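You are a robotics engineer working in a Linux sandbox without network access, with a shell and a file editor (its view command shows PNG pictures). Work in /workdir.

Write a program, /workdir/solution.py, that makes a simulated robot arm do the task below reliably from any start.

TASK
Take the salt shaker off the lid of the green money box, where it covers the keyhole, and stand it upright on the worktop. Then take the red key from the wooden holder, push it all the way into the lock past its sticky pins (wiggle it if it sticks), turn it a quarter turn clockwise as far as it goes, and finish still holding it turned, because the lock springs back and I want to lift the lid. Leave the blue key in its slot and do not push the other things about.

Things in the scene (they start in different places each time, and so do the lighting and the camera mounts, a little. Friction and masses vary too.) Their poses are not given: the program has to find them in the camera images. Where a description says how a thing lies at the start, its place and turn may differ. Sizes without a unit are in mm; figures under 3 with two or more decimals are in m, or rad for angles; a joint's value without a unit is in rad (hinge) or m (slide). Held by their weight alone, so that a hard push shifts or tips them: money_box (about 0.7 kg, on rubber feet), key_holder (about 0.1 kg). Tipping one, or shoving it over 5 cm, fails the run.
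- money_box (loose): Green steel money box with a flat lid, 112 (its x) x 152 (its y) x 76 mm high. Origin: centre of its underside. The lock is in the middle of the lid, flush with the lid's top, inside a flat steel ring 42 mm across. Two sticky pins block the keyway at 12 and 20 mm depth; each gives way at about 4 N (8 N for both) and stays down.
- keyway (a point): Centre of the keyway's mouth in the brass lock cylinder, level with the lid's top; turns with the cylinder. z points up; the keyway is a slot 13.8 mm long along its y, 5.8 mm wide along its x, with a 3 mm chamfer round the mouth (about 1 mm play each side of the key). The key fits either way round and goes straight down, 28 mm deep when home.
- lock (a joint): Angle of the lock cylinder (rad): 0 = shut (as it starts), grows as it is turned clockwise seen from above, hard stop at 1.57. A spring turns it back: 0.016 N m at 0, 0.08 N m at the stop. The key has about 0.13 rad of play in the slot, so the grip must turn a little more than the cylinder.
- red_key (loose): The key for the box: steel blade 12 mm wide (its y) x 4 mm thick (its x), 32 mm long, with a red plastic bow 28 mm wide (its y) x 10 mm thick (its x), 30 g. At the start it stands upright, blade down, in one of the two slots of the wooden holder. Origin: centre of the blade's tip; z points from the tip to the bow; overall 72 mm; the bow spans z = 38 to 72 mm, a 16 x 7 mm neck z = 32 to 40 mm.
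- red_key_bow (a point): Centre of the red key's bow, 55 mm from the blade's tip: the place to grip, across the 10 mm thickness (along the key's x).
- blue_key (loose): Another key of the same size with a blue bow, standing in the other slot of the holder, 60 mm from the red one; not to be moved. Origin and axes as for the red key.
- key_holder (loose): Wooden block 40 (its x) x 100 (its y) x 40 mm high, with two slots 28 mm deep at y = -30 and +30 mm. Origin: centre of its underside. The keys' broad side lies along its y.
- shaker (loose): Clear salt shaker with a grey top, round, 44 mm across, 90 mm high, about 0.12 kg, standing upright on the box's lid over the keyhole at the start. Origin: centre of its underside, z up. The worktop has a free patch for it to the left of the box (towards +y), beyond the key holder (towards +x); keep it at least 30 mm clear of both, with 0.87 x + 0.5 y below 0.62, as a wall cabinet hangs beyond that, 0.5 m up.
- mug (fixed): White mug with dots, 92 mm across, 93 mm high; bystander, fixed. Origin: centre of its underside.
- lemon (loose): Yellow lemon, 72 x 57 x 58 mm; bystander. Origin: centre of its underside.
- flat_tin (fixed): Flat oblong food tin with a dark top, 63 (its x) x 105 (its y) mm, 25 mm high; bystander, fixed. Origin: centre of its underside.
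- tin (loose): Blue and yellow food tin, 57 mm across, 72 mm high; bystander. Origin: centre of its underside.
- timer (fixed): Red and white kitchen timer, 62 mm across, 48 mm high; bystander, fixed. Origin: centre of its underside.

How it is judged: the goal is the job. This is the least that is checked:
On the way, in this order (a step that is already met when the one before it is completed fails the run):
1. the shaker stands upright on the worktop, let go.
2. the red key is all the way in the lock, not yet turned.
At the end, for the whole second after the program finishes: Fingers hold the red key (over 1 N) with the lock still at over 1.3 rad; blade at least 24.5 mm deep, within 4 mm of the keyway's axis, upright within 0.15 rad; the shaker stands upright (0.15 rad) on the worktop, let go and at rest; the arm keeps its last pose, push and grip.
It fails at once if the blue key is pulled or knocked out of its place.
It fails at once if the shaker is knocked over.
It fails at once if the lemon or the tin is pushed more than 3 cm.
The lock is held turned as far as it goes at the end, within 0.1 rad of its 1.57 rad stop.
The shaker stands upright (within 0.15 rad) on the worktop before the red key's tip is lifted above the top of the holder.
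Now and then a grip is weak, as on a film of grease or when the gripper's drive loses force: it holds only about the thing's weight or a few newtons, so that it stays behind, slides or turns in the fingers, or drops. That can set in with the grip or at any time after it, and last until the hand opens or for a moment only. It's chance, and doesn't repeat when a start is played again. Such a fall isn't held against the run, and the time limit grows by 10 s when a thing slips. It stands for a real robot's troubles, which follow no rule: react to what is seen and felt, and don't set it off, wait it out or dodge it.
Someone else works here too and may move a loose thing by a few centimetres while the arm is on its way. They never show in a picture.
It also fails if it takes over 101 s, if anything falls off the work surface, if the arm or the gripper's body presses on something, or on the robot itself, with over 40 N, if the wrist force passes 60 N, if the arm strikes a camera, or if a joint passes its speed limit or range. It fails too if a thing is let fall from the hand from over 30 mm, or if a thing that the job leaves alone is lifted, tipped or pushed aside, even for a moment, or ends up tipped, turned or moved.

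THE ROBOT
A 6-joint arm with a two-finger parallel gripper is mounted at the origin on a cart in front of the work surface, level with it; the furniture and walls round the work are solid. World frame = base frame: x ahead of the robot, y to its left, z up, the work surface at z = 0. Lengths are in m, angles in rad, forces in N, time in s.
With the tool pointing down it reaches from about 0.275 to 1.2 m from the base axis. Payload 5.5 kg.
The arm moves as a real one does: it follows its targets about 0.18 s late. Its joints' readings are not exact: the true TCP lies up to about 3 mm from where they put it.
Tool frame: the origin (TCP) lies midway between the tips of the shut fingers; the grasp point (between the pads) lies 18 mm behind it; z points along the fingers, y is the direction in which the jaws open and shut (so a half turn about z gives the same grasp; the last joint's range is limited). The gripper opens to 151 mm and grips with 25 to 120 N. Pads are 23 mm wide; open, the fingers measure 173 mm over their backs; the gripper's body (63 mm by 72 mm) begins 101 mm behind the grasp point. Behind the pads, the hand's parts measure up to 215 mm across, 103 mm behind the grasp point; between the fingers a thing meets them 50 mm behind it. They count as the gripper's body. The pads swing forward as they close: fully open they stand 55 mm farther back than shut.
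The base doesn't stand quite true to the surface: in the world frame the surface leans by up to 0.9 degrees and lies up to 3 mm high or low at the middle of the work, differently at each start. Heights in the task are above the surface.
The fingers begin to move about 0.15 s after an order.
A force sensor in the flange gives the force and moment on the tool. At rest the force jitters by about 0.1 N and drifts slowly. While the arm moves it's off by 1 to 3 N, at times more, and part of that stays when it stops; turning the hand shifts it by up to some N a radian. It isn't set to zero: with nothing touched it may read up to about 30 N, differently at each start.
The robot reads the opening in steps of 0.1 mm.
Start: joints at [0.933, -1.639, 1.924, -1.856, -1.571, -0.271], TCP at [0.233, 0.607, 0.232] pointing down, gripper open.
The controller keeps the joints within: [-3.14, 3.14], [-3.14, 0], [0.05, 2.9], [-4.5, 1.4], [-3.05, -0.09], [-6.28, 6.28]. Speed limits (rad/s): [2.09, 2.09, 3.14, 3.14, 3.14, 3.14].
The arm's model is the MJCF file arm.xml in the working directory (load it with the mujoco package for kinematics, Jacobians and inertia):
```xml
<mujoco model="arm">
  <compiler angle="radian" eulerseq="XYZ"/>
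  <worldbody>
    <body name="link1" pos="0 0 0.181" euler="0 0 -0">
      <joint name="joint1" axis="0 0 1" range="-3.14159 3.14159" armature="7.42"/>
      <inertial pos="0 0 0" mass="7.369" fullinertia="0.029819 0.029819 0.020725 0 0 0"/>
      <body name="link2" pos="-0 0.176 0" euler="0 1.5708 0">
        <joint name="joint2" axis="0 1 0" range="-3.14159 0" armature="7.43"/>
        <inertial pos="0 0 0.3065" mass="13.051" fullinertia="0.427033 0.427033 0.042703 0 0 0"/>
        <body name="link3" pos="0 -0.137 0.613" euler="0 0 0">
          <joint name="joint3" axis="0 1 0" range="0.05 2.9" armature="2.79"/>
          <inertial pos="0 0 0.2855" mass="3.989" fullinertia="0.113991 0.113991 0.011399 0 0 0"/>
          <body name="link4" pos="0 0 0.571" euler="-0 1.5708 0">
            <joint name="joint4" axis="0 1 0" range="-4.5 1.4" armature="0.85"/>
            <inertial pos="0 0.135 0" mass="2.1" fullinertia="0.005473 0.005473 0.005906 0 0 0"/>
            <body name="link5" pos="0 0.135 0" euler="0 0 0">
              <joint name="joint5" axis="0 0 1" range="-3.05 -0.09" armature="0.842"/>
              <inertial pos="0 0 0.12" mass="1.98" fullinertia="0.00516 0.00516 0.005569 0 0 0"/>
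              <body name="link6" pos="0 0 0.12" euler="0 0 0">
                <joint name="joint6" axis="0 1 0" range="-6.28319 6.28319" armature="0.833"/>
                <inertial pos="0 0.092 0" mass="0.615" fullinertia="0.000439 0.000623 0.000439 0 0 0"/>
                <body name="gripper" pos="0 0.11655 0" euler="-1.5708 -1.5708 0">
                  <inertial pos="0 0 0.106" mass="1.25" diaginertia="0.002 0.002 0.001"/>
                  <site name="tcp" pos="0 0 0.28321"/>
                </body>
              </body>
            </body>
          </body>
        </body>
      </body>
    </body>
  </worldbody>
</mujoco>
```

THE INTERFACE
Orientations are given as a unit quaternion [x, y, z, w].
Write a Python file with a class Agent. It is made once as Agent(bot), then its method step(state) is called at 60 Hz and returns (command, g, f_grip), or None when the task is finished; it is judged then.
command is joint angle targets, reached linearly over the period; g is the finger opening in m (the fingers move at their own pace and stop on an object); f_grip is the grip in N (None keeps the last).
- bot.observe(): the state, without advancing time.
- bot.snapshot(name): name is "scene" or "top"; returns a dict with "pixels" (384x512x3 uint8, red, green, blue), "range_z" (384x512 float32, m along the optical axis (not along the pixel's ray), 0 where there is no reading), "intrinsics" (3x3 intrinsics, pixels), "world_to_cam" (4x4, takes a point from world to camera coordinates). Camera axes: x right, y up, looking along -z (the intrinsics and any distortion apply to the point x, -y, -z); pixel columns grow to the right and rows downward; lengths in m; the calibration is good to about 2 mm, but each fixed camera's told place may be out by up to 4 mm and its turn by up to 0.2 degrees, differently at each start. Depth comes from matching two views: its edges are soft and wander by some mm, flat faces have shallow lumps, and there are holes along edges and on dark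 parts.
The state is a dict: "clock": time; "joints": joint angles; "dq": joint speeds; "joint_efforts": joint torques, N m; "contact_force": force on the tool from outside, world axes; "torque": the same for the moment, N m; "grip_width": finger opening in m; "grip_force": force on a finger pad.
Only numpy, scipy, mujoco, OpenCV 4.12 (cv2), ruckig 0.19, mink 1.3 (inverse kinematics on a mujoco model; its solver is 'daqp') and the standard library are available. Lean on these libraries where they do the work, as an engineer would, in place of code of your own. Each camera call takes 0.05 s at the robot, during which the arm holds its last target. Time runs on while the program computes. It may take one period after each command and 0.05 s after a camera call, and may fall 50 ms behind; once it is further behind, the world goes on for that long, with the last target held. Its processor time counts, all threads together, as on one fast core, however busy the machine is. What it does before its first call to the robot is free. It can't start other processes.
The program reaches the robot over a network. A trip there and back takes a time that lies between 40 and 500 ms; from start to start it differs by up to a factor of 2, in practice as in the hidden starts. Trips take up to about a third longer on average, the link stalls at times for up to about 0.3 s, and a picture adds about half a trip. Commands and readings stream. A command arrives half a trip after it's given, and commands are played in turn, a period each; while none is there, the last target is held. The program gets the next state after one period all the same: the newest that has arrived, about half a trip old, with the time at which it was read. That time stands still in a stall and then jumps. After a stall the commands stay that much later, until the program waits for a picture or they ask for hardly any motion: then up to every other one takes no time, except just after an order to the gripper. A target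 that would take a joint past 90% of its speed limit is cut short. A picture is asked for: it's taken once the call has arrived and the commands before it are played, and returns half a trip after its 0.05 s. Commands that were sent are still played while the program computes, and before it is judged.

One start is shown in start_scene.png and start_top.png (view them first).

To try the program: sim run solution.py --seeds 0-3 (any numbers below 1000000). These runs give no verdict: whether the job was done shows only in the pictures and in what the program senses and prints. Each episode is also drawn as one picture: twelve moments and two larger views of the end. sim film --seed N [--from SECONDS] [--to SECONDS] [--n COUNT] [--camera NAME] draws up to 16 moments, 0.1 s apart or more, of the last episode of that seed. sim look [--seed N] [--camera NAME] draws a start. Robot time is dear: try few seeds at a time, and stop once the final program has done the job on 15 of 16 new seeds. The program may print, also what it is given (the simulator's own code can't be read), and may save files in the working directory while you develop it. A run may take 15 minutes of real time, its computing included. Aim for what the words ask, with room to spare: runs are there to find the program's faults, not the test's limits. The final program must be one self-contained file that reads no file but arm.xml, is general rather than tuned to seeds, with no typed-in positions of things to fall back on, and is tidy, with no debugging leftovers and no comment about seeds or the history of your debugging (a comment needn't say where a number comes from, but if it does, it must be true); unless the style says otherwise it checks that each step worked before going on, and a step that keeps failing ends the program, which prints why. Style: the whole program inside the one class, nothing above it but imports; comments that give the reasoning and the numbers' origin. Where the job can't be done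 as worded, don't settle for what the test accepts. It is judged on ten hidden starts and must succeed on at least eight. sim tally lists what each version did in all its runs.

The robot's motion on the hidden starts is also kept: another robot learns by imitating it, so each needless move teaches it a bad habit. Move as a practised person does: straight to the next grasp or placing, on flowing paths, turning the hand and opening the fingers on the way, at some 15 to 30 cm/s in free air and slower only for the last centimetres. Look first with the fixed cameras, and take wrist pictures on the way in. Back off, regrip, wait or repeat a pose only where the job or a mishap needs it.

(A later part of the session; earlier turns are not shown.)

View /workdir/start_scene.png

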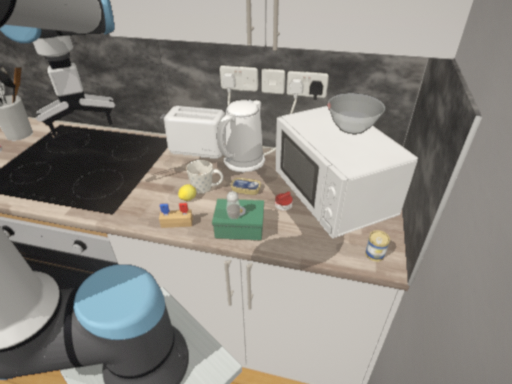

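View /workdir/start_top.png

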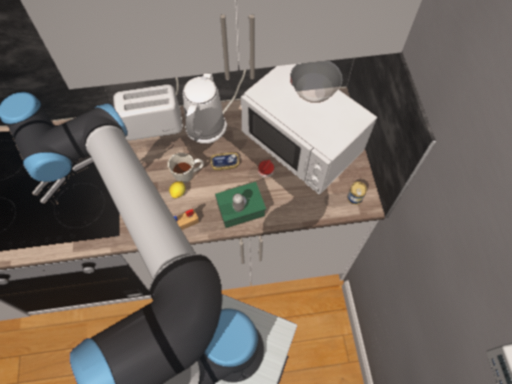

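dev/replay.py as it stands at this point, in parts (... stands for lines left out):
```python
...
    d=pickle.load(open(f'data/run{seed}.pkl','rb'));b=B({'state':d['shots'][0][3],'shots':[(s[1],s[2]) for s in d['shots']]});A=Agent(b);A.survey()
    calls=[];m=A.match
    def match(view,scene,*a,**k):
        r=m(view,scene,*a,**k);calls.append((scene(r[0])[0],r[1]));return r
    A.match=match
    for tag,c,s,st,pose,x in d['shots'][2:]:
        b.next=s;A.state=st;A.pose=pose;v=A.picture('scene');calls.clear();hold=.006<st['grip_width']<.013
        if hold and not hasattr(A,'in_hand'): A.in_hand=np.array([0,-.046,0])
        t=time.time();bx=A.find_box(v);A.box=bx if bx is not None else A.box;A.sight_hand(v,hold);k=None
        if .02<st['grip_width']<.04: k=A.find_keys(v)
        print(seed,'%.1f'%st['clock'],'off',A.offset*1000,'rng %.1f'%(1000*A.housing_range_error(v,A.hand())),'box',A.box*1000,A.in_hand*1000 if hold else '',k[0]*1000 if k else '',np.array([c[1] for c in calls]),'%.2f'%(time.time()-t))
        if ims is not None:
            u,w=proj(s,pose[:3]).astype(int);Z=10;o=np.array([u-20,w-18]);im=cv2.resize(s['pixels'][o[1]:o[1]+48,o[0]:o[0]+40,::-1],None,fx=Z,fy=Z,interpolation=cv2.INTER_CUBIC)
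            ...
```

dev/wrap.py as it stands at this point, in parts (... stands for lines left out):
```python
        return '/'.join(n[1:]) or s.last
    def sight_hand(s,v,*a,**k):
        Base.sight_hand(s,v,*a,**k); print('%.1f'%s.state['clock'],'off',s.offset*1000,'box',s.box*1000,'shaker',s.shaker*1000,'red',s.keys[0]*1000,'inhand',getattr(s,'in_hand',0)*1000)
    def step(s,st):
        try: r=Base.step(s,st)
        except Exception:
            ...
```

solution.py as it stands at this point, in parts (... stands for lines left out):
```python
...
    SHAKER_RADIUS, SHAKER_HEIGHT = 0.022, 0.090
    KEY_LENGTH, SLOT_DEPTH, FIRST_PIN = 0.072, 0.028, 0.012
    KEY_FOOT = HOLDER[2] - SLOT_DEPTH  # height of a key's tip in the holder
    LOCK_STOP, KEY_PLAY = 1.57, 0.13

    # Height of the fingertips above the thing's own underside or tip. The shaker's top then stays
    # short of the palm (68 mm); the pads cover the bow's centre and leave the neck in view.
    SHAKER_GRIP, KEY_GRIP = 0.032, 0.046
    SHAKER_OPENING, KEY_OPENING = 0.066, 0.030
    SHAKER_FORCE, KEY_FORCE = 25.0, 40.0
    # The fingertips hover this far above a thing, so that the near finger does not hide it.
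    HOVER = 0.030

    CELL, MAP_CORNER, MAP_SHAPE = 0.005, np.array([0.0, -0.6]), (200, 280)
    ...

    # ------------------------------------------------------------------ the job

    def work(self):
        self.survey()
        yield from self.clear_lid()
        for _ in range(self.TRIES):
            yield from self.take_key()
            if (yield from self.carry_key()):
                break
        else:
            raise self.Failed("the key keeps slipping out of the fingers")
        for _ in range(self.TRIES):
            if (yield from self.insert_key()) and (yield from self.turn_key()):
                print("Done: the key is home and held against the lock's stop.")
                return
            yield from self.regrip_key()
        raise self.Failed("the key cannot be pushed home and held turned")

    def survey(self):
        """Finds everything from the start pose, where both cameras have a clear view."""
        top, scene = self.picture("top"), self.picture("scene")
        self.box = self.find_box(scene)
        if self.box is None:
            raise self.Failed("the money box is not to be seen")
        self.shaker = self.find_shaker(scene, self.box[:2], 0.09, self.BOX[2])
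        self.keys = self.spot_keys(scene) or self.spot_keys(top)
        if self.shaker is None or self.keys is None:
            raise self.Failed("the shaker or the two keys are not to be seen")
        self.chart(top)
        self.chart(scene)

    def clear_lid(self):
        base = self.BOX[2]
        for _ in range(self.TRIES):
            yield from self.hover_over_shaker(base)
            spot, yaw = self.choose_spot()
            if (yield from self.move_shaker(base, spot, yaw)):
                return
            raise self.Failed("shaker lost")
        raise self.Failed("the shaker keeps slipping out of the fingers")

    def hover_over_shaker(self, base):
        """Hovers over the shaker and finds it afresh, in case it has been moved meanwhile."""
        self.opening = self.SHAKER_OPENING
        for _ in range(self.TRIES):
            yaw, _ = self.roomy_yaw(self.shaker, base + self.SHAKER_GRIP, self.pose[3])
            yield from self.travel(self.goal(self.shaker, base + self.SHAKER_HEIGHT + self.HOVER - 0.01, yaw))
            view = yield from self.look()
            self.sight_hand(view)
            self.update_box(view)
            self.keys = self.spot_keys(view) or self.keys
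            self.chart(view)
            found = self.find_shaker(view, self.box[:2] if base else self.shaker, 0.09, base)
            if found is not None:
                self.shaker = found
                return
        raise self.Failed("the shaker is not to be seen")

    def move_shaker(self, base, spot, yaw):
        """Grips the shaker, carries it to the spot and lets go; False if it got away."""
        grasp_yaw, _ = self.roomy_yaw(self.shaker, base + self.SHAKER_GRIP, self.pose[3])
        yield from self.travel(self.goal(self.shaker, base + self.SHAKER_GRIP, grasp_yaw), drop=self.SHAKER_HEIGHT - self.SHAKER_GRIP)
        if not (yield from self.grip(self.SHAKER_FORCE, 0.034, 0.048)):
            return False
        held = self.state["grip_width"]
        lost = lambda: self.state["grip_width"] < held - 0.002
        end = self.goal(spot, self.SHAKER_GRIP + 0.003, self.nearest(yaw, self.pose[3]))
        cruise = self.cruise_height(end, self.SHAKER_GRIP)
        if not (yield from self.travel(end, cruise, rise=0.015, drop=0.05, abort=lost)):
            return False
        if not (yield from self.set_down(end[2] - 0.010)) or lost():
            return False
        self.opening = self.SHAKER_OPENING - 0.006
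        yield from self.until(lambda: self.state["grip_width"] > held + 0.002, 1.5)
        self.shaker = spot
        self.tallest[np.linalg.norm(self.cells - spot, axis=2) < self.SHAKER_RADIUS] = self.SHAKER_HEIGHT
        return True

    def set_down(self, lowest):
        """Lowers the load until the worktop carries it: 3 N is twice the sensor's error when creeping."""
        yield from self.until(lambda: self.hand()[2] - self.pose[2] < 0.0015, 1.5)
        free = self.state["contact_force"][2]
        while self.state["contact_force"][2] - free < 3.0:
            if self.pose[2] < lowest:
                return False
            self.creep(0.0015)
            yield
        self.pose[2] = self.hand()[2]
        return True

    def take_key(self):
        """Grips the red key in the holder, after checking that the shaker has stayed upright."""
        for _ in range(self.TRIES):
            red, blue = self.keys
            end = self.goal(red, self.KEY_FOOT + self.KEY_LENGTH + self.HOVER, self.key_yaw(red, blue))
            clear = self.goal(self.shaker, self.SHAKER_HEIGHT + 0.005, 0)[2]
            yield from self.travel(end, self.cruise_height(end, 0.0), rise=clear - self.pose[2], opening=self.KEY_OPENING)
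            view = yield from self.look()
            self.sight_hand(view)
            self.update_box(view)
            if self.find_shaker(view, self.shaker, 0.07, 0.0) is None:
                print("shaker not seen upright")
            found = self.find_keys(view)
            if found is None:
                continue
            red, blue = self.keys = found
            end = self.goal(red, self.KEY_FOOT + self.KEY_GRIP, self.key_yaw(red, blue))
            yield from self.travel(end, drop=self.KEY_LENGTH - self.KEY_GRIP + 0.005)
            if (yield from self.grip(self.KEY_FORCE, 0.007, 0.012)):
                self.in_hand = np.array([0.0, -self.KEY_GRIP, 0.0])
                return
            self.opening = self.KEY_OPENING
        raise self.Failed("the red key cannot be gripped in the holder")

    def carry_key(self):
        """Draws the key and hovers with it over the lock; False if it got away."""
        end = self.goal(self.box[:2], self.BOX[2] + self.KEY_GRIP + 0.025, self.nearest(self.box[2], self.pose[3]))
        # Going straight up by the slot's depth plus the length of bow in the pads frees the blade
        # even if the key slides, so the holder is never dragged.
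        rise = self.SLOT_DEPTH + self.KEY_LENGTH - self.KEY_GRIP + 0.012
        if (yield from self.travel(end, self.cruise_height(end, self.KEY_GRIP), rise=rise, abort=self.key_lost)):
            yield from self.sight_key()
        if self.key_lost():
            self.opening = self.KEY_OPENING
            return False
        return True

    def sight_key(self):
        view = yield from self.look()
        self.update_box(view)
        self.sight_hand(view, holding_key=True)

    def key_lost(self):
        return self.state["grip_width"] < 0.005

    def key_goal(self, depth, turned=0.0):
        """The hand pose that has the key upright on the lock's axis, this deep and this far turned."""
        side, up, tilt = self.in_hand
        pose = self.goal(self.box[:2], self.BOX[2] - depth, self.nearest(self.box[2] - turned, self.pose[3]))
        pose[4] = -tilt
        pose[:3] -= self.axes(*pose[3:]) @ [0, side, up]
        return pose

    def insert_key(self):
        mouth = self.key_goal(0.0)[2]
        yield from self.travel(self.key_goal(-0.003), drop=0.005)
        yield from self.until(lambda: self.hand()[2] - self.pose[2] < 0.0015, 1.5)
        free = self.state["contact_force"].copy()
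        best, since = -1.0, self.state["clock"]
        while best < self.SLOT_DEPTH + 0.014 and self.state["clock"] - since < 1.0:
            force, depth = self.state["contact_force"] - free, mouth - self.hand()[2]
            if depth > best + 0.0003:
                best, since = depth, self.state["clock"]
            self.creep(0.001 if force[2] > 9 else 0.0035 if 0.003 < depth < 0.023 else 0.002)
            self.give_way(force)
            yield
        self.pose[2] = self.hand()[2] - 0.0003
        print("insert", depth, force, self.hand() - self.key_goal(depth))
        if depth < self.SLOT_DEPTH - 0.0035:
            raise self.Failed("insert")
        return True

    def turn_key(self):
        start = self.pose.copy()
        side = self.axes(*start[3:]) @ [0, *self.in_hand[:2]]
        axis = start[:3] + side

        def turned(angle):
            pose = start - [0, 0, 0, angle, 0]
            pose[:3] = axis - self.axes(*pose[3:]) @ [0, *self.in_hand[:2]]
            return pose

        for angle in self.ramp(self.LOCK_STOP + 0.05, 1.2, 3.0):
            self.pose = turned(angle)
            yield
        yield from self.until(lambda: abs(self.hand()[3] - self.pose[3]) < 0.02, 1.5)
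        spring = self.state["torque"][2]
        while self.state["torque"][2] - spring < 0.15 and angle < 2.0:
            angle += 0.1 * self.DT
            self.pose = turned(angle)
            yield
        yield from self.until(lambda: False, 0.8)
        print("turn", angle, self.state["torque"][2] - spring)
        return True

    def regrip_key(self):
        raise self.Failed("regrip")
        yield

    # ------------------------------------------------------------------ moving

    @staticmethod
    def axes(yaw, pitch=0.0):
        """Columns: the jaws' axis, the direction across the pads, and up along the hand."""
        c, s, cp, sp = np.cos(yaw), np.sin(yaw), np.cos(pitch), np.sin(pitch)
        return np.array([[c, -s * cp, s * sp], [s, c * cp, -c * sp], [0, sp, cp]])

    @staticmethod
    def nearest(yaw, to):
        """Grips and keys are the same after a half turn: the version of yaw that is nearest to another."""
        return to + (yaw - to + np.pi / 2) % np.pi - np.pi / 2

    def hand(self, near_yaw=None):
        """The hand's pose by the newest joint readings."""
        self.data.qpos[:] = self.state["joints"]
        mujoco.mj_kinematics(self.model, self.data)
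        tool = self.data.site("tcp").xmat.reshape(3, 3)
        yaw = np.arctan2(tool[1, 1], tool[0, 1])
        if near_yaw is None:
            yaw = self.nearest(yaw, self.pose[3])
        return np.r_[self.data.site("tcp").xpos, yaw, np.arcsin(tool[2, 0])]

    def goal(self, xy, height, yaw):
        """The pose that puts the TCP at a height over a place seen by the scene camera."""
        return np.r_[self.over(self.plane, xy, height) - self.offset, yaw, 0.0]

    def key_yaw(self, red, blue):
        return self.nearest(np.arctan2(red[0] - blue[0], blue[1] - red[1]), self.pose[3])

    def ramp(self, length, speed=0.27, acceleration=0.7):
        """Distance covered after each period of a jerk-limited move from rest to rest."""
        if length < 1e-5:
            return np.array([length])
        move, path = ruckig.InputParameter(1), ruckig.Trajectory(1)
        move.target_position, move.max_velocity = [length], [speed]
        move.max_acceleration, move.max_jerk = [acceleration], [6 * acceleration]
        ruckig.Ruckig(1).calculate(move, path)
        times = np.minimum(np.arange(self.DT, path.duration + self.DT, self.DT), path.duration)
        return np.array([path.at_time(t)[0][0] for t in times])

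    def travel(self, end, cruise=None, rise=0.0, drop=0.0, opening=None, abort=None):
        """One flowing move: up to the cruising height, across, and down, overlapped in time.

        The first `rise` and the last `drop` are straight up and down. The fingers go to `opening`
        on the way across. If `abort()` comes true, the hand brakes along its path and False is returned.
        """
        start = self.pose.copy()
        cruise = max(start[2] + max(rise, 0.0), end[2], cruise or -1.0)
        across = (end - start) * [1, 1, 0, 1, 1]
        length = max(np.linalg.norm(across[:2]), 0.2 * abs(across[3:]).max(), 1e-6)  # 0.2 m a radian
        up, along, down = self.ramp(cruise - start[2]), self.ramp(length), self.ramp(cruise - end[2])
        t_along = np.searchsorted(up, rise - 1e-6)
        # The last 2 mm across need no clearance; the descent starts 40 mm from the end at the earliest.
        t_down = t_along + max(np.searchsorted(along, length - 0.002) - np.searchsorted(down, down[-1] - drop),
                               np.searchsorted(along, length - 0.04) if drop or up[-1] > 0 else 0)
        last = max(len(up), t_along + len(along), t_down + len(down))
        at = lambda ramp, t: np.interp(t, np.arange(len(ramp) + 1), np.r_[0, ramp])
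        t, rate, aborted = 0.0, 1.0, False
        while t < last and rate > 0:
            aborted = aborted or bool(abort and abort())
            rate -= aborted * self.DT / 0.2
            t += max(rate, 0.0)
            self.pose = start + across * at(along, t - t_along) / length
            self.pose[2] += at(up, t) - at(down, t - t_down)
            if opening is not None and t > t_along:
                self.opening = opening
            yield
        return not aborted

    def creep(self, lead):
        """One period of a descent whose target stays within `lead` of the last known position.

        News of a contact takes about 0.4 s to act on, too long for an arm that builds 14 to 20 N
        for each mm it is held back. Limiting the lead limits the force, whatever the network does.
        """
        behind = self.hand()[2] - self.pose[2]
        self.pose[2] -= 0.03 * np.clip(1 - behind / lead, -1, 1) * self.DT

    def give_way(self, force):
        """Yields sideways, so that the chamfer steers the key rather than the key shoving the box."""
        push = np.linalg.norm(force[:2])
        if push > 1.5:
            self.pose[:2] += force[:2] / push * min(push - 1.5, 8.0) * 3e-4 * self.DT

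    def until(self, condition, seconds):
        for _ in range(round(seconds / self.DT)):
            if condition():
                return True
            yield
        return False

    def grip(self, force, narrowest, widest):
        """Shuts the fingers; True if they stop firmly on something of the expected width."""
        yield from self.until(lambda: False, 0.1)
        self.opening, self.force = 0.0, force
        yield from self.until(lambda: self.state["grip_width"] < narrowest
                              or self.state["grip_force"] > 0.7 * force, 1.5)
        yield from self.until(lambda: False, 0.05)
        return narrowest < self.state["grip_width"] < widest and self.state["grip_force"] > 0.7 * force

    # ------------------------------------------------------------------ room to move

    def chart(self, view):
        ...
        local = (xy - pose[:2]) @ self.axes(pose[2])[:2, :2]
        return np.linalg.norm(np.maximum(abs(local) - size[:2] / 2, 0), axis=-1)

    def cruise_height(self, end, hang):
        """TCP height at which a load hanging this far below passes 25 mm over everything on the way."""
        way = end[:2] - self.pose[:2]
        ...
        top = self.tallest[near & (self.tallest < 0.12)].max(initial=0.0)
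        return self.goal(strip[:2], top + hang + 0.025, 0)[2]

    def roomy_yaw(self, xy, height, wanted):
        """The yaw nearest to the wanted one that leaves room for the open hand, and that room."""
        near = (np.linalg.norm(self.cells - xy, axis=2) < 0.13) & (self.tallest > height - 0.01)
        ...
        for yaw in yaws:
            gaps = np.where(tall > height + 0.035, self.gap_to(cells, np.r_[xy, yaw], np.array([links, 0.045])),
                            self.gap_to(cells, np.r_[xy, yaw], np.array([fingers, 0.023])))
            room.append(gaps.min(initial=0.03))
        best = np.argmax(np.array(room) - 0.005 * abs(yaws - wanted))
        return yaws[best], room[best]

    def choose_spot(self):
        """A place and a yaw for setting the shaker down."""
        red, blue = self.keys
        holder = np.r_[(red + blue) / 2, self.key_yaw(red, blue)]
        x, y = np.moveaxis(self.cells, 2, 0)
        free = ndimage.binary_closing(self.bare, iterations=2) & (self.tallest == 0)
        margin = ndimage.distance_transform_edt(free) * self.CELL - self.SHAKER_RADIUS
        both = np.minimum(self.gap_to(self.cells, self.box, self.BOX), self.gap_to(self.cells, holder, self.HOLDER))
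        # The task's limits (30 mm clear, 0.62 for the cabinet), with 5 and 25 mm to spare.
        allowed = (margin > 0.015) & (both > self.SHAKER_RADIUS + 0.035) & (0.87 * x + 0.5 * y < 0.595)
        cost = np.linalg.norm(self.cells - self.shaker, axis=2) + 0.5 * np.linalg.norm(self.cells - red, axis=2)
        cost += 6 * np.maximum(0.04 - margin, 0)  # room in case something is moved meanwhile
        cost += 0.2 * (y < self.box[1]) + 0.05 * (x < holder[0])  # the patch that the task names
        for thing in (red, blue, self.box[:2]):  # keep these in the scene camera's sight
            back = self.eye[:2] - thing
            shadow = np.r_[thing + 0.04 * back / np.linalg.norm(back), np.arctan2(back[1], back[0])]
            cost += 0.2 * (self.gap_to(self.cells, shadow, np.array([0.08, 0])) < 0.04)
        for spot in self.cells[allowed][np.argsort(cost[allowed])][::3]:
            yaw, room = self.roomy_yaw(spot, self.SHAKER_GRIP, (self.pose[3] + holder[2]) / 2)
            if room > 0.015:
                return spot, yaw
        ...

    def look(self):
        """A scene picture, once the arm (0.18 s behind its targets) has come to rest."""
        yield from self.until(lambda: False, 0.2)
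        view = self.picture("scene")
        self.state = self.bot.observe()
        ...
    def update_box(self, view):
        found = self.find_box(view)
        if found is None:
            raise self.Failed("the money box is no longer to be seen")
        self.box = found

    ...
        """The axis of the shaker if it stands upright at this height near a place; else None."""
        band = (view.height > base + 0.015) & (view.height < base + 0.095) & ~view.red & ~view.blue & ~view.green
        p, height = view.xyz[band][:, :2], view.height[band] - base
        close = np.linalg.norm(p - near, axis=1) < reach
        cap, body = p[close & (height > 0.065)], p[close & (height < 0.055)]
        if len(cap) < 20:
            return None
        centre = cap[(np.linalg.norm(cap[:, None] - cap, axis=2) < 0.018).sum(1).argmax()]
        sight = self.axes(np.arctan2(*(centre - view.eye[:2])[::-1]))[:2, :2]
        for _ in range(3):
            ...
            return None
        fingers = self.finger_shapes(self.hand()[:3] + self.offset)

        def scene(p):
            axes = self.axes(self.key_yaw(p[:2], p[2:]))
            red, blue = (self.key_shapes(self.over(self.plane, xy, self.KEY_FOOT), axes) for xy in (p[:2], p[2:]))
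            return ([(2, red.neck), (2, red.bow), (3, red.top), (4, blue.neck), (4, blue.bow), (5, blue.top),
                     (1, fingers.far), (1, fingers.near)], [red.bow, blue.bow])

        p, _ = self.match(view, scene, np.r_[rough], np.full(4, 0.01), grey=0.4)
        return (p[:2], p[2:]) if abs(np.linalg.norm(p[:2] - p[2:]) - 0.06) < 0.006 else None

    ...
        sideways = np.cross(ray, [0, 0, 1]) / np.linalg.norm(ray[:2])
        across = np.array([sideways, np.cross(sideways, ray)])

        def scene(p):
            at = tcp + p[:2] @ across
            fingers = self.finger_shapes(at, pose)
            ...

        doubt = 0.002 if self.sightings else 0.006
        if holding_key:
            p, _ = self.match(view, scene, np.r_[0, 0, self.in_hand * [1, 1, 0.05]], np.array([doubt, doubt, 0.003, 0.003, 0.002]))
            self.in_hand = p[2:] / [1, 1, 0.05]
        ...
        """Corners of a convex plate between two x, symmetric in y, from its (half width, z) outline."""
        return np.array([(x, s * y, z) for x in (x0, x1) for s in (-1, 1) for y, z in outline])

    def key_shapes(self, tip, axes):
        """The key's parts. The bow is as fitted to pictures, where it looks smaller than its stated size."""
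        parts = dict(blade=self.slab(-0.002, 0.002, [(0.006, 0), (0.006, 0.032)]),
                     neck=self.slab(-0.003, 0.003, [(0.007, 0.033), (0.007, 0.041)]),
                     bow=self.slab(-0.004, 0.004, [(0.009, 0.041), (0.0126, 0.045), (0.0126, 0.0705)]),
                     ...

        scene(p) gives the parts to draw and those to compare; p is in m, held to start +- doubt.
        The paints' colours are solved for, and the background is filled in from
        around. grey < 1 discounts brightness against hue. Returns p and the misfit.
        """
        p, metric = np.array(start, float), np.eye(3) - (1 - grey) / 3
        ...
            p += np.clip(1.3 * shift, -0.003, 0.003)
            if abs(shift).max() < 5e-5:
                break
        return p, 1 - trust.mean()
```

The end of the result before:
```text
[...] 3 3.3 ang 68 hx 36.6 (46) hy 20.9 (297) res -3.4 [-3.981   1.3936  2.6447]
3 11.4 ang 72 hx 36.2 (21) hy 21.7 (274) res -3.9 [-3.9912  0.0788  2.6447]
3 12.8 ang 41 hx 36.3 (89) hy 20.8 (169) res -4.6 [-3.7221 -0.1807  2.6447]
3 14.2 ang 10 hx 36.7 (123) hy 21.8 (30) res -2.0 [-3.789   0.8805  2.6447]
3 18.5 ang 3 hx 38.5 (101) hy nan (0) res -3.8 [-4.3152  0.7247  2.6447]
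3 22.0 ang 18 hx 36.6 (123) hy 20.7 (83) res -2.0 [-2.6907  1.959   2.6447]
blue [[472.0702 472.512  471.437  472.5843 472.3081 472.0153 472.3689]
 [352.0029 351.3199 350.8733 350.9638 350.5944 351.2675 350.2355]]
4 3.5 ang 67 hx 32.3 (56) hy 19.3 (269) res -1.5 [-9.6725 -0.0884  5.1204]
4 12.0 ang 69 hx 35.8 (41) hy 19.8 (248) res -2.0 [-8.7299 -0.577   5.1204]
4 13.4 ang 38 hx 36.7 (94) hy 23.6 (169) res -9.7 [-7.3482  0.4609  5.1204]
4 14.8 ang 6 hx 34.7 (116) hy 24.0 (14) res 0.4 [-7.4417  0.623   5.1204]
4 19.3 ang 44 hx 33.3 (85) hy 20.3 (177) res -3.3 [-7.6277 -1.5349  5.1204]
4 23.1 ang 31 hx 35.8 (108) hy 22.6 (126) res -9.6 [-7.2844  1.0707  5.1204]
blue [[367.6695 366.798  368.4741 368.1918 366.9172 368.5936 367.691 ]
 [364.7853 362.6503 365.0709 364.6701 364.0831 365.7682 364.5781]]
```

```bash
cd /workdir; python - <<'E'
s=open('solution.py').read()
i=s.index("    def work(self)");j=s.index("    # ------------------------------------------------------------------ moving")
s=s[:i]+'''    def work(self):
        self.survey()
        yield from self.clear_lid()
        yield from self.fetch_key()
        for _ in range(self.TRIES):
            yield from self.insert_key()
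            if (yield from self.turn_key()):
                print("Done: the key is home and held against the lock's stop.")
                return
            yield from self.regrip_key()
        raise self.Failed("the lock cannot be held turned to its stop")

    def survey(self):
        """Finds everything from the start pose, where both cameras have a clear view."""
        top, scene = self.picture("top"), self.picture("scene")
        self.update_box(scene)
        self.shaker = self.find_shaker(scene, self.box[:2], 0.09, self.BOX[2])
        self.keys = self.spot_keys(scene) or self.spot_keys(top)
        if self.shaker is None or self.keys is None:
            raise self.Failed("the shaker or the two keys are not to be seen")
        self.chart(top)
        self.chart(scene)

    # ------------------------------------------------------------------ the shaker

    def clear_lid(self):
        self.opening, base = self.SHAKER_OPENING, self.BOX[2]
        for _ in range(self.TRIES):
            yaw, _ = self.roomy_yaw(self.shaker, base + self.SHAKER_GRIP, self.pose[3])
            hover = self.goal(self.shaker, base + self.SHAKER_HEIGHT + self.HOVER, yaw)
            yield from self.travel(hover, rise=hover[2] - self.pose[2])
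            view = yield from self.look()
            self.sight_hand(view)
            self.update_box(view)
            self.keys = self.spot_keys(view) or self.keys
            for base, near, reach in ((self.BOX[2], self.box[:2], 0.09), (0.0, self.shaker, 0.15)):
                found = self.find_shaker(view, near, reach, base)
                if found is not None:
                    break
            else:
                raise self.Failed("the shaker is no longer standing where it can be seen")
            self.shaker = found
            if base:
                self.chart(view)
            elif self.gap_to_box_and_holder(found) > self.SHAKER_RADIUS + 0.03:
                return  # it slipped out, but has landed upright in a good place
            if (yield from self.move_shaker(base)):
                return
        raise self.Failed("the shaker keeps slipping out of the fingers")

    def move_shaker(self, base):
        """Grips the shaker, carries it to a free place and lets go; False if it did not get there."""
        spot, spot_yaw = self.choose_spot()
        yaw, _ = self.roomy_yaw(self.shaker, base + self.SHAKER_GRIP, self.pose[3])
        start = self.goal(self.shaker, base + self.SHAKER_GRIP, yaw)
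        yield from self.travel(start, drop=self.SHAKER_HEIGHT - self.SHAKER_GRIP)
        if not (yield from self.grip(self.SHAKER_FORCE, 0.034, 0.046)):
            yield from self.release(self.SHAKER_OPENING)
            return False
        # Above the grip the shaker narrows by 0.25 mm for each mm (measured), so the opening gauges a slide.
        girth = self.girth()
        slide = lambda: max(girth - self.girth(), 0.0) / 0.25
        lost = lambda: self.state["grip_width"] < 0.02
        end = self.goal(spot, self.SHAKER_GRIP, self.nearest(spot_yaw, yaw))
        within = lambda pose, gap: np.linalg.norm(self.pose[:2] - pose[:2]) < gap

        def trouble():
            """In mid-air it is best to carry on; over either end a slipping shaker is set down."""
            if within(start, 0.002):
                return slide() > 0.003 or self.weak()
            return lost() or (slide() > 0.003 and within(end, 0.01))

        yield from self.travel(end + [0, 0, 0.0025, 0, 0], self.cruise_height(end, self.SHAKER_GRIP),
                               rise=0.02, drop=0.05, gently=True, abort=trouble)
        arrived = not lost() and not within(start, 0.02)
        if not lost():
            yield from self.set_down(end[2] if arrived else start[2], slide())
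        self.shaker = self.pose[:2] + self.offset[:2]
        yield from self.release(self.SHAKER_OPENING - 0.004)
        return arrived

    def set_down(self, height, slide):
        """Lowers the shaker, gripped at this TCP height and slid this far since, until it stands."""
        above = height + 1.3 * slide + 0.0025  # the slide is known to about 30 %
        if self.pose[2] > above + 0.001:
            yield from self.travel(np.r_[self.pose[:2], above, self.pose[3:]])
        yield from self.settle()
        free = self.state["contact_force"][2]
        # 3 N is well above the sensor's error when creeping. A weak grip never builds it: it slides.
        while self.state["contact_force"][2] - free < 3.0 and self.pose[2] > height + 0.7 * slide - 0.007:
            self.creep(0.0017)
            yield
        self.pose[2] = self.hand()[2]

    def check_shaker(self, view):
        """Confirms that the shaker stands on the worktop (unless the hand hides it) and maps it."""
        found = self.find_shaker(view, self.shaker, 0.07, 0.0)
        if found is None:
            cap = self.over(self.plane, self.shaker, self.SHAKER_HEIGHT - 0.015)
            u, v = self.project(view, cap).round().astype(int)
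            if 0 < np.median(view.depth[v - 1:v + 2, u - 1:u + 2]) and view.height[v - 1:v + 2, u - 1:u + 2].max() < 0.05:
                raise self.Failed("the shaker has not stayed upright")
        else:
            self.shaker = found

    # ------------------------------------------------------------------ the key

    def fetch_key(self):
        """Ends with the key held 25 mm over the lock, and its place in the fingers measured."""
        for _ in range(self.TRIES):
            yield from self.reach_for_key()
            if (yield from self.draw_key()):
                yield from self.sight_key()
                return
            yield from self.release(self.KEY_OPENING)
        raise self.Failed("the red key keeps slipping out of the fingers")

    def reach_for_key(self):
        """Hovers over the holder, finds the red key afresh and comes down around its bow."""
        for _ in range(self.TRIES):
            hover = self.goal(self.keys[0], self.KEY_FOOT + self.KEY_LENGTH + self.HOVER, self.key_yaw(*self.keys))
            over_shaker = self.goal(self.shaker, self.SHAKER_HEIGHT + 0.005, 0.0)[2]
            yield from self.travel(hover, self.cruise_height(hover, 0.0), rise=over_shaker - self.pose[2],
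                                   opening=self.KEY_OPENING)
            view = yield from self.look()
            self.sight_hand(view)
            self.update_box(view)
            self.check_shaker(view)
            self.keys = self.spot_keys(view) or self.keys
            found = self.find_keys(view)
            if found is not None:
                self.keys = found
                grasp = self.goal(found[0], self.KEY_FOOT + self.KEY_GRIP, self.key_yaw(*found))
                yield from self.travel(grasp, drop=self.KEY_LENGTH - self.KEY_GRIP + 0.005)
                return
        raise self.Failed("the red key is not in the holder")

    def draw_key(self):
        """Grips the key, draws it and carries it over the lock; False if it got away."""
        start = self.pose.copy()
        end = self.goal(self.box[:2], self.BOX[2] + self.KEY_GRIP + 0.025, self.nearest(self.box[2], start[3]))
        # Going straight up by the slot's depth plus the length of bow in the pads frees the blade
        # even if the key slides, so the holder is never dragged.
        rise = self.SLOT_DEPTH + self.KEY_LENGTH - self.KEY_GRIP + 0.008
        # Braking takes up to 13 mm, so a grip felt to be weak within 15 mm leaves the blade in its slot.
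        trouble = lambda: self.key_lost() or (self.weak() and self.pose[2] - start[2] < 0.015)
        for _ in range(self.TRIES):
            self.in_hand = np.array([0.0, -self.KEY_GRIP, 0.0])
            if (yield from self.grip(self.KEY_FORCE, 0.007, 0.012)):
                cruise = self.cruise_height(end, self.KEY_GRIP + 0.005, self.shaker)
                if (yield from self.travel(end, cruise, rise=rise, abort=trouble)):
                    return not self.key_lost()
            if self.key_lost():
                break
            yield from self.travel(start + [0, 0, 0.001, 0, 0])
            yield from self.release(0.018)
        return False

    def key_lost(self):
        return self.state["grip_width"] < 0.004

    def sight_key(self):
        view = yield from self.look()
        if self.key_lost():
            raise self.Failed("the red key has dropped at the lock")
        self.update_box(view)
        self.sight_hand(view, holding_key=True)

    def key_goal(self, depth):
        """The hand pose that has the key upright on the lock's axis with its tip this deep.

        self.in_hand is the tip's place across the pads and along the hand, and the key's tilt.
        """
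        pose = self.goal(self.box[:2], self.BOX[2] - depth, self.nearest(self.box[2], self.pose[3]))
        pose[4] = -self.in_hand[2]
        pose[:3] -= self.axes(*pose[3:]) @ [0, *self.in_hand[:2]]
        return pose

    def key_depth(self):
        """How deep the tip is in the lock, provided that the key has not slid since it was seen."""
        hand = self.hand()
        return self.goal(self.box[:2], self.BOX[2], 0.0)[2] - hand[2] - self.axes(*hand[3:])[2] @ [0, *self.in_hand[:2]]

    def insert_key(self):
        """Gets the key home. Any push that does not end as expected is checked with a picture."""
        # After a miss, the next tries start a chamfer's width to either side of where the slot is seen.
        nudges = iter([0.0, 0.0, -0.003, 0.003, -0.006, 0.006])
        for _ in range(2 * self.TRIES):
            if self.key_depth() < self.ENTERED:
                mouth = self.key_goal(-0.003)
                mouth[:3] += next(nudges, 0.0) * self.axes(mouth[3])[:, 0]
                yield from self.travel(mouth, drop=0.004)
            else:
                yield from self.travel(self.key_goal(self.key_depth() - 0.001))
            blocked = yield from self.push_key()
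            if not blocked or abs(self.key_depth() - self.SLOT_DEPTH) > 0.003:
                yield from self.sight_key()
            depth = self.key_depth()
            if depth < self.ENTERED:
                yield from self.travel(self.pose + [0, 0, depth + 0.025, 0, 0])
                yield from self.sight_key()
            elif not blocked or abs(self.in_hand[2]) > 0.12:  # turning a leaning hand would swing the wrist wide
                yield from self.regrip_key()
            elif depth > self.SLOT_DEPTH - 0.004:
                return
        raise self.Failed("the key cannot be pushed all the way into the lock")

    def push_key(self):
        """Pushes down, wiggling if the key sticks. True if it ends blocked, False if it slides in the fingers."""
        free = self.state["contact_force"].copy()
        yield from self.settle()
        if np.linalg.norm(self.state["contact_force"] - free) < 4.0:  # else the tip is touching already
            free = self.state["contact_force"].copy()
        # A slide of 12 mm that ends by itself is allowed for, but the fingertips stay 4 mm off the lid.
        farthest = min(self.SLOT_DEPTH + 0.012, -self.in_hand[1] - 0.004)
        deepest, since, wiggle = -1.0, self.state["clock"], np.zeros(5)
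        while True:
            force, depth = self.state["contact_force"] - free, self.key_depth()
            if depth > deepest + 0.0003:
                deepest, since = depth, self.state["clock"]
            stuck, home = self.state["clock"] - since, depth > self.SLOT_DEPTH - 0.003
            # Both pins together resist with 8 N, so 12 N that lasts is the end of the keyway.
            blocked = stuck > 3.0 or (home and stuck > 0.3 and force[2] > 12.0)
            if blocked or depth > farthest or self.key_lost() or (self.weak() and depth > self.FIRST_PIN + 0.005):
                break
            # Something hard can come only at the mouth and at the end, so the middle is taken faster.
            self.creep(0.0012 if force[2] > 10.5 else 0.0035 if 0.002 < depth < 0.023 else 0.0022)
            self.give_way(force)
            self.pose -= wiggle
            if stuck > 0.7 and not home:  # within the slot's play of 1 mm and 0.13 rad
                phase = 8 * self.state["clock"]
                wiggle += 0.15 * (np.array([0.001 * np.sin(phase), 0.001 * np.cos(phase), 0, 0.08 * np.sin(phase), 0]) - wiggle)
            else:
                wiggle *= 0.9
            self.pose += wiggle
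            yield
        self.pose[2] = self.hand()[2] - 0.0003  # keeps about 5 N on the key
        return blocked

    def regrip_key(self):
        """Lets go of the key where it stands in the lock and takes a fresh, upright grip on its bow."""
        depth = np.clip(self.key_depth(), self.FIRST_PIN, self.SLOT_DEPTH)
        for _ in range(self.TRIES):
            yield from self.release(0.022)
            self.in_hand = np.array([0.0, -self.KEY_GRIP, 0.0])
            yield from self.travel(self.key_goal(depth))
            if (yield from self.grip(self.KEY_FORCE, 0.007, 0.012)):
                yield from self.sight_key()
                return
        raise self.Failed("the key cannot be gripped again in the lock")

    def turn_key(self):
        """Turns until the stop is felt and stays there; failing that, turns back and returns False."""
        start, tip = self.pose.copy(), [0, *self.in_hand[:2]]
        axis = start[:3] + self.axes(*start[3:]) @ tip

        def turn_to(angle):
            self.pose = start - [0, 0, 0, angle, 0]
            self.pose[:3] = axis - self.axes(*self.pose[3:]) @ tip

        # With the play and the pads' give, the stop is met at 1.78 rad (measured). The last stretch
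        # is slow, so that the torque overshoots by only 0.1 N m, far too little to twist the box.
        slack = self.LOCK_STOP + self.KEY_PLAY
        angles = np.r_[self.ramp(slack, 1.2, 3.0, end_speed=0.12), slack + np.arange(0.0, 0.35, 0.12 * self.DT)]
        idle, spring = self.state["torque"][2], []
        for angle in angles:
            turn_to(angle)
            yield
            torque, turned = self.state["torque"][2], start[3] - self.hand()[3]
            if self.weak() or torque - idle > 0.35:  # the spring needs 0.08 N m; this much is a jam
                break
            if turned < slack - 0.03:
                spring = spring[-15:] + [torque]
            elif torque - np.median(spring) > 0.05:
                yield from self.until(self.weak, 0.6)
                if not self.weak() and self.state["torque"][2] - np.median(spring) > 0.05:
                    return True
                break
        for back in self.ramp(angle, 1.2, 3.0):
            turn_to(angle - back)
            yield
        yield from self.until(lambda: abs(self.hand()[3] - start[3]) < 0.02, 1.5)
        return False

'''+s[j:]

i=s.index("    def ramp(");j=s.index("    def creep(")
s=s[:i]+'''    def ramp(self, length, speed=0.27, acceleration=0.7, end_speed=0.0):
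        """Distance covered after each period of a jerk-limited move from rest."""
        if length < 1e-5:
            return np.array([length])
        move, path = ruckig.InputParameter(1), ruckig.Trajectory(1)
        move.target_position, move.target_velocity, move.max_velocity = [length], [end_speed], [speed]
        move.max_acceleration, move.max_jerk = [acceleration], [6 * acceleration]
        ruckig.Ruckig(1).calculate(move, path)
        times = np.minimum(np.arange(self.DT, path.duration + self.DT, self.DT), path.duration)
        return np.array([path.at_time(t)[0][0] for t in times])

    def travel(self, end, cruise=-1.0, rise=0.0, drop=0.0, gently=False, opening=None, abort=lambda: False):
        """One flowing move: up to the cruising height, across, and down, overlapped in time.

        The first `rise` and the last `drop` are straight up and down. `gently` lifts slowly and starts
        across only once the readings show 7 mm of lift, so that a load left behind is not dragged.
        The fingers go to `opening` on the way. If `abort()` comes true, the hand brakes along its
        path and False is returned.
        """
        start = self.pose.copy()
        cruise = max(start[2] + max(rise, 0.0), end[2], cruise)
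        across = (end - start) * [1, 1, 0, 1, 1]
        length = max(np.linalg.norm(across[:2]), 0.2 * abs(across[3:]).max(), 1e-6)  # 0.2 m for a radian
        up = self.ramp(cruise - start[2], acceleration=0.25 if gently else 0.7)
        along, down = self.ramp(length), self.ramp(cruise - end[2])
        if not drop and cruise == start[2] and len(along) > len(down):
            down = along * down[-1] / length  # nothing to clear: a straight line
        # Times are in periods: when the move across starts, and how long after that the descent does.
        t_along = np.searchsorted(up, rise - 1e-6)
        t_down = max(np.searchsorted(along, length - 0.002) - np.searchsorted(down, down[-1] - drop), 0)
        if up[-1] > 0:
            t_down = max(t_down, np.searchsorted(along, length - 0.04))
        at = lambda ramp, t: np.interp(t, np.arange(len(ramp) + 1), np.r_[0, ramp])
        t, rate, aborted = 0.0, 1.0, False
        while rate > 0 and t < max(len(up), t_along + len(along), t_along + t_down + len(down)):
            aborted = aborted or abort()
            rate -= aborted * self.DT / 0.2
            t += max(rate, 0.0)
            if t - 1 <= t_along < t and (aborted or (gently and self.hand()[2] < start[2] + 0.007)):
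                t_along = t
            self.pose = start + across * at(along, t - t_along) / length
            self.pose[2] += at(up, t) - at(down, t - t_along - t_down)
            if opening is not None and t > t_along:
                self.opening = opening
            yield
        return not aborted

    def settle(self):
        """Waits until the readings show that the hand has come down to its target."""
        yield from self.until(lambda: self.hand()[2] - self.pose[2] < 0.0015, 1.2)

'''+s[j:]

i=s.index("    def grip(");j=s.index("    # ------------------------------------------------------------------ room")
s=s[:i]+'''    def pause(self, seconds):
        yield from self.until(lambda: False, seconds)

    def grip(self, force, narrowest, widest):
        """Shuts the fingers; True if they stop firmly on something of the expected width."""
        yield from self.pause(0.1)  # the fingers follow orders sooner than the arm does
        self.opening, self.force = 0.0, force
        yield from self.until(lambda: self.state["grip_width"] < narrowest or not self.weak(), 1.5)
        yield from self.pause(0.05)
        return narrowest < self.state["grip_width"] < widest and not self.weak()

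    def release(self, opening):
        """Opens the fingers and waits until they are felt to be on their way."""
        width, self.opening = self.state["grip_width"], opening
        yield from self.until(lambda: self.state["grip_width"] > min(width + 0.003, opening - 0.001), 1.5)

    def weak(self):
        return self.state["grip_force"] < 0.6 * self.force

    def girth(self):
        """Width of the thing held: the pads give by 0.045 mm for each N (measured on the key)."""
        return self.state["grip_width"] + 4.5e-5 * self.state["grip_force"]

'''+s[j:]
s=s.replace("yield from self.until(lambda: False, 0.2)","yield from self.pause(0.2)")

i=s.index("    def cruise_height(");j=s.index("    def roomy_yaw(")
s=s[:i]+'''    def gap_to_box_and_holder(self, xy):
        holder = np.r_[np.mean(self.keys, axis=0), self.key_yaw(*self.keys)]
        return np.minimum(self.gap_to(xy, self.box, self.BOX), self.gap_to(xy, holder, self.HOLDER))

    def cruise_height(self, end, hang, shaker=None):
        """TCP height at which a load hanging this far below passes 25 mm over everything on the way."""
        way = end[:2] - self.pose[:2]
        strip = np.r_[self.pose[:2] + way / 2 + self.offset[:2], np.arctan2(way[1], way[0])]
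        near = lambda xy: self.gap_to(xy, strip, np.array([np.linalg.norm(way), 0])) < 0.05
        # Anything over 120 mm is furniture, which the hand passes beside and not over.
        tops = [self.tallest[near(self.cells) & (self.tallest < 0.12)].max(initial=0.0)]
        tops += [self.KEY_FOOT + self.KEY_LENGTH for key in self.keys if near(key)]  # too thin for the map
        if shaker is not None and near(shaker):
            tops.append(self.SHAKER_HEIGHT)
        return self.goal(strip[:2], max(tops) + hang + 0.025, 0.0)[2]

'''+s[j:]
s=s.replace("gaps.min(initial=0.03)","gaps.min(initial=0.025)").replace("0.005 * abs(yaws - wanted)","0.008 * abs(yaws - wanted)")
s=s.replace('''        holder = np.r_[(red + blue) / 2, self.key_yaw(red, blue)]
        x, y =''','''        x, y =''').replace('''        both = np.minimum(self.gap_to(self.cells, self.box, self.BOX), self.gap_to(self.cells, holder, self.HOLDER))
''','''        both = self.gap_to_box_and_holder(self.cells)
''').replace("(x < holder[0])","(x < (red[0] + blue[0]) / 2)").replace("(self.pose[3] + holder[2]) / 2","(self.pose[3] + self.key_yaw(red, blue)) / 2")
s=s.replace('raise self.Failed("the money box is no longer to be seen")','raise self.Failed("the money box is not to be seen")')
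s=s.replace('''        close = np.linalg.norm(p - near, axis=1) < reach
''','''        close = np.linalg.norm(p - near, axis=1) < reach
        if not base:  # on the worktop it is the one thing that is not on the map
            mapped = ndimage.binary_dilation(self.tallest > 0.03, iterations=2)
            close[close] = ~mapped[tuple(((p[close] - self.MAP_CORNER) / self.CELL).astype(int).T)]
''')
s=s.replace("SHAKER_GRIP, KEY_GRIP = 0.032, 0.046","SHAKER_GRIP, KEY_GRIP = 0.035, 0.046")
s=s.replace("    LOCK_STOP, KEY_PLAY = 1.57, 0.13\n","    LOCK_STOP, KEY_PLAY = 1.57, 0.13\n    ENTERED = 0.007  # a tip this deep is past the 3 mm chamfer for certain\n")
s=s.replace("HOVER = 0.030","HOVER = 0.028")

i=s.index("        def scene(p):\n            at = tcp");j=s.index("    @staticmethod\n    def slab(")
s=s[:i]+'''        lid = self.over(self.plane, self.box[:2], self.BOX[2])[2]

        def scene(p):
            at = tcp + p[:2] @ across
            fingers = self.finger_shapes(at, pose)
            if not holding_key:
                return [(1, fingers.far), (1, fingers.near)], fingers.tips
            # The tip moves with p[2:4] and the key tilts about the fingertips, by p[4] at 50 mm.
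            tip = at + axes @ [0, p[2] + p[4] * self.KEY_GRIP / 0.05, p[3]]
            key = self.key_shapes(tip, self.axes(pose[3], pose[4] + p[4] / 0.05), hidden=lid - tip[2])
            return ([(1, fingers.far), (3, key.blade), (2, key.neck), (2, key.bow), (1, fingers.near)],
                    [key.blade, key.neck, key.bow, *fingers.tips])

        doubt = 0.002 if self.sightings else 0.006
        if holding_key:
            side, up, tilt = self.spot_held_key(view, pose)
            p = self.match(view, scene, [0, 0, side - tilt * self.KEY_GRIP, up, tilt * 0.05],
                           np.array([doubt, doubt, 0.002, 0.002, 0.001]))
            self.in_hand = np.array([p[2] + p[4] * self.KEY_GRIP / 0.05, p[3], p[4] / 0.05])
        else:
            p = self.match(view, scene, [0, 0], np.full(2, doubt))
        self.offset = self.offset + p[:2] @ across
        # The third direction, along the ray, comes from depth and is averaged over all sightings.
        self.sightings += 1
        self.offset = self.offset + ray * self.housing_range_error(view, pose) / self.sightings

    def spot_held_key(self, view, pose):
        """The key's rough place in the hand, from the red that shows around the near finger.

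        It is taken to be where it was, unless a slid or tilted key explains the red clearly better.
        """
        tcp, axes = pose[:3] + self.offset, self.axes(*pose[3:])
        u, v = self.project(view, tcp).astype(int)
        patch = np.s_[v - 18:v + 18, u - 18:u + 18]
        grid = np.mgrid[patch][::-1].astype(np.float32)
        shown = self.paint(view, [(1, self.finger_shapes(tcp, pose).near)], grid)[..., 1] < 0.5
        shown &= ~((view.depth[patch] > 0) & (view.height[patch] < 0.06) & view.red[patch])  # the timer
        r, g, b = view.rgb[patch][shown].T
        redness = np.clip((r - np.maximum(g, b)) / (r + 10) / 0.2 - 1.3, -0.5, 1)
        eye, rays = (view.eye - tcp) @ axes, view.rays[patch][shown] @ axes
        _, y, z = (eye - rays * eye[0] / rays[:, :1]).T  # where the pixels meet the key's plane

        def score(guess):
            side, up, tilt = guess.T[..., None]
            key_y = (y - side) * np.cos(tilt) + (z - up) * np.sin(tilt)
            key_z = (z - up) * np.cos(tilt) - (y - side) * np.sin(tilt)
            half_width = np.where(key_z > 0.040, 0.0145, 0.008)
            return ((abs(key_y) < half_width) & (abs(key_z - 0.052) < 0.020)) @ redness

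        # Guesses are the place of the key's usual grip point, and a tilt about it.
        side, up, tilt = np.mgrid[-0.009:0.0091:0.003, -0.024:0.031:0.002, -0.5:0.51:0.1].reshape(3, -1)
        guesses = np.c_[side + self.KEY_GRIP * np.sin(tilt), up - self.KEY_GRIP * np.cos(tilt), tilt]
        scores = score(guesses) - 400 * abs(side) - 15 * abs(tilt) - 100 * abs(guesses[:, 1] - self.in_hand[1])
        return guesses[scores.argmax()] if scores.max() > score(self.in_hand) + 2 else self.in_hand

    def housing_range_error(self, view, pose):
        """How much farther off the gripper's grey housing is seen than expected.

        The black fingers give no depth, but the housing's flat sides do, from 185 to 235 mm above the
        TCP. They lie 37 and 21.5 mm from the hand's axis, as calibrated by touching the lid.
        """
        half, axes, origin = (0.037, 0.0215), self.axes(*pose[3:]), pose[:3] + self.offset
        u, v = self.project(view, origin + 0.21 * axes[:, 2]).astype(int)
        patch = np.s_[v - 25:v + 25, u - 25:u + 25]
        rays, depth = view.rays[patch].reshape(-1, 3) @ axes, view.depth[patch].ravel()
        eye, total, weights = (view.eye - origin) @ axes, 0.0, 1e-9
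        for side in (0, 1):
            expected = (np.sign(eye[side]) * half[side] - eye[side]) / rays[:, side]
            hit = eye + expected[:, None] * rays
            on = (abs(hit[:, 1 - side]) < half[1 - side] - 0.010) & (abs(hit[:, 2] - 0.21) < 0.025)
            errors = ((depth - expected) * np.linalg.norm(rays, axis=1))[on & (abs(depth - expected) < 0.025)]
            if len(errors) > 30:
                weight = (eye[side] / np.linalg.norm(eye)) ** 4  # a side seen at a slant says little
                total, weights = total + weight * np.median(errors), weights + weight
        return total / weights

'''+s[j:]
s=s.replace('''def key_shapes(self, tip, axes):
        """The key's parts. The bow is as fitted to pictures, where it looks smaller than its stated size."""
        parts = dict(blade=self.slab(-0.002, 0.002, [(0.006, 0), (0.006, 0.032)]),''','''def key_shapes(self, tip, axes, hidden=0.0):
        """The key's parts, less a hidden length of blade. The bow's size is as fitted to pictures."""
        parts = dict(blade=self.slab(-0.002, 0.002, [(0.006, np.clip(hidden, 0, 0.03)), (0.006, 0.032)]),''')
s=s.replace("p, _ = self.match(","p = self.match(").replace("return p, 1 - trust.mean()","return p").replace(" Returns p and the misfit."," Returns p.")
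open('solution.py','w').write(s)
s=open('dev/replay.py').read()
s=s.replace("calls.append((scene(r[0])[0],r[1]))","calls.append((scene(r)[0],0))").replace(",np.array([c[1] for c in calls])","")
s=s.replace("if hold and not hasattr(A,'in_hand'): A.in_hand=np.array([0,-.046,0])","if hold: A.in_hand=np.array([0,-.046,0]);print('   rough',A.spot_held_key(v,A.hand())*1000)")
open('dev/replay.py','w').write(s)
s=open('dev/wrap.py').read()
s=s.replace("    def step(s,st):","""    def push_key(s):
        r=yield from Base.push_key(s); d=s.key_depth(); print('%.1f'%s.state['clock'],'PUSH',r,'depth %.1f'%(d*1000),'shift',(s.hand()-s.key_goal(d))[:2]@s.axes(s.pose[3])[:2,:2]*1000); return r
    def turn_key(s):
        y=s.pose[3];t=s.state['torque'][2]; r=yield from Base.turn_key(s); print('%.1f'%s.state['clock'],'TURN',r,'%.3f %.3f'%(y-s.pose[3],s.state['torque'][2]-t)); return r
    def set_down(s,h,sl):
        yield from Base.set_down(s,h,sl); print('%.1f'%s.state['clock'],'SET %.1f slide %.1f'%((s.pose[2]-h)*1000,sl*1000))
    def release(s,o):
        if s.weak() or s.tag().count('draw'): print('%.1f'%s.state['clock'],'RELEASE',s.tag(),s.state['grip_width'],s.state['grip_force'])
        yield from Base.release(s,o)
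    def step(s,st):""")
open('dev/wrap.py','w').write(s)
E
python dev/replay.py 0 1 2 3 4 2>&1 | grep -v Warn
```

```text
0 3.8 off [-5.031  -0.9343  5.7084] rng -0.6 box [566.1712 137.3373 197.987 ]   0.03
0 12.1 off [-2.3886 -1.3589  5.4946] rng 0.9 box [566.4407 137.4135 204.5676]  [346.4781 362.0651] 0.05
   rough [  0. -46.   0.]
0 16.5 off [-3.8086  0.1269  6.2453] rng -1.0 box [566.3135 137.3968 195.0728] [ -1.3771 -47.311    3.1562]  0.16
   rough [ -3. -32.   0.]
0 21.6 off [-3.2729 -0.3989  5.9183] rng 0.7 box [566.3333 137.5787 196.1118] [ -1.5937 -33.0647   0.3829]  0.16
1 4.0 off [ 3.2412  6.5128 -1.6921] rng 0.7 box [490.0714  89.9438 503.1523]   0.03
1 22.8 off [ 3.1279  6.4674 -2.1546] rng 0.3 box [490.0803  89.9759 502.9999]  [391.9154 278.3667] 0.06
1 24.3 off [ 3.5315  4.4839 -4.0409] rng 0.9 box [490.2326  90.0152 502.5719]  [391.9273 278.3716] 0.06
1 25.9 off [ 4.9939  5.3253 -2.2902] rng 0.2 box [490.3153  90.2005 503.5679]  [391.9563 278.4309] 0.06
1 29.7 off [ 3.3124  5.741  -2.8538] rng -0.4 box [489.9931  90.3426 506.0217]  [391.5728 277.7361] 0.08
   rough [ -3. -42.   0.]
1 33.7 off [ 3.4238  6.3715 -2.5615] rng 1.1 box [490.1165  90.1243 504.392 ] [ -3.2206 -43.1507   4.5281]  0.11
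   rough [ -6. -36.   0.]
1 48.6 off [ 3.3847  4.4027 -4.6405] rng 2.0 box [489.7323  89.9911 509.1973] [ -3.4687 -38.7494  -9.9932]  0.18
2 3.7 off [-4.0541  6.1042 -3.1769] rng 0.3 box [471.4515 105.5634 251.3779]   0.04
2 11.7 off [-2.8298  6.8058 -0.855 ] rng -0.5 box [472.1802 105.7199 253.3095]  [327.8676 297.9901] 0.06
2 13.3 off [-2.8218  6.2889  0.0115] rng -1.8 box [472.3877 106.1566 251.0529]  [327.902  298.0101] 0.05
2 14.8 off [-2.6917  6.4137  0.7528] rng -1.0 box [472.2695 105.8277 250.8479]  [327.9429 298.0131] 0.05
2 19.9 off [-1.6418  5.0856  0.6115] rng -1.7 box [472.2672 105.7119 254.9373]  [327.9645 298.1631] 0.06
   rough [  0. -46.   0.]
2 23.8 off [-3.145   7.2395  1.692 ] rng -1.4 box [472.1961 105.7633 252.2936] [ -3.2317 -46.1055  -2.1967]  0.13
   rough [ -3. -44.   0.]
2 38.5 off [-2.2941  6.3279  2.0783] rng -1.7 box [471.8803 106.1547 247.9124] [ -6.0423 -45.2345 -11.6435]  0.16
3 3.3 off [-3.4208  1.9955  2.0709] rng -0.2 box [452.0013 180.2819 542.5425]   0.03
3 11.4 off [-3.4981  0.6676  2.0262] rng -0.9 box [451.3867 180.6083 551.1711]   0.04
3 12.8 off [-3.29   0.347  1.534] rng 0.5 box [451.6168 180.6613 549.6211]   0.04
3 14.2 off [-3.5402  1.2044  2.1844] rng -0.1 box [451.6462 180.7038 546.2328]   0.04
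3 18.5 off [-4.0663  1.0343  2.3642] rng -2.0 box [451.5987 180.9453 538.3712]  [516.3827 310.844 ] 0.08
   rough [  0. -46.   0.]
3 22.0 off [-3.1622  1.4156  3.169 ] rng 1.2 box [451.8476 180.9686 545.014 ] [ -0.1845 -45.237   20.4788]  0.17
   rough [ -3. -40.   0.]
3 34.2 off [-3.0095  0.1536  2.0118] rng 0.3 box [452.3199 181.1933 547.0011] [ -1.2161 -43.3545  -5.6409]  0.19
4 3.5 off [-7.3814  2.209   2.8855] rng -0.8 box [550.7307 186.505  252.2197]   0.05
4 12.0 off [-7.0237  1.2222  3.1463] rng -0.6 box [550.8829 186.6262 259.6297]  [382.9362 307.7265] 0.11
4 13.4 off [-6.7528  1.082   4.4557] rng -1.5 box [551.0152 186.2197 254.8735]  [382.9296 307.7282] 0.14
4 14.8 off [-6.5353  1.3844  4.2449] rng 1.3 box [550.7595 186.4187 256.7103]  [382.926  307.7695] 0.10
4 19.3 off [-6.2805  0.6098  3.1273] rng 1.1 box [550.5678 186.59   257.5847]  [382.9334 307.8012] 0.11
   rough [  0. -42.   0.]
4 23.1 off [-6.6464  1.8029  3.9123] rng 0.1 box [550.919  186.4721 255.4156] [  0.1246 -44.8088   8.9768]  0.13
   rough [ -3. -34.   0.]
4 38.6 off [-6.8511  1.34    3.678 ] rng -1.4 box [550.1533 187.4818 247.2402] [ -0.3807 -34.9392  -5.3529]  0.15
```

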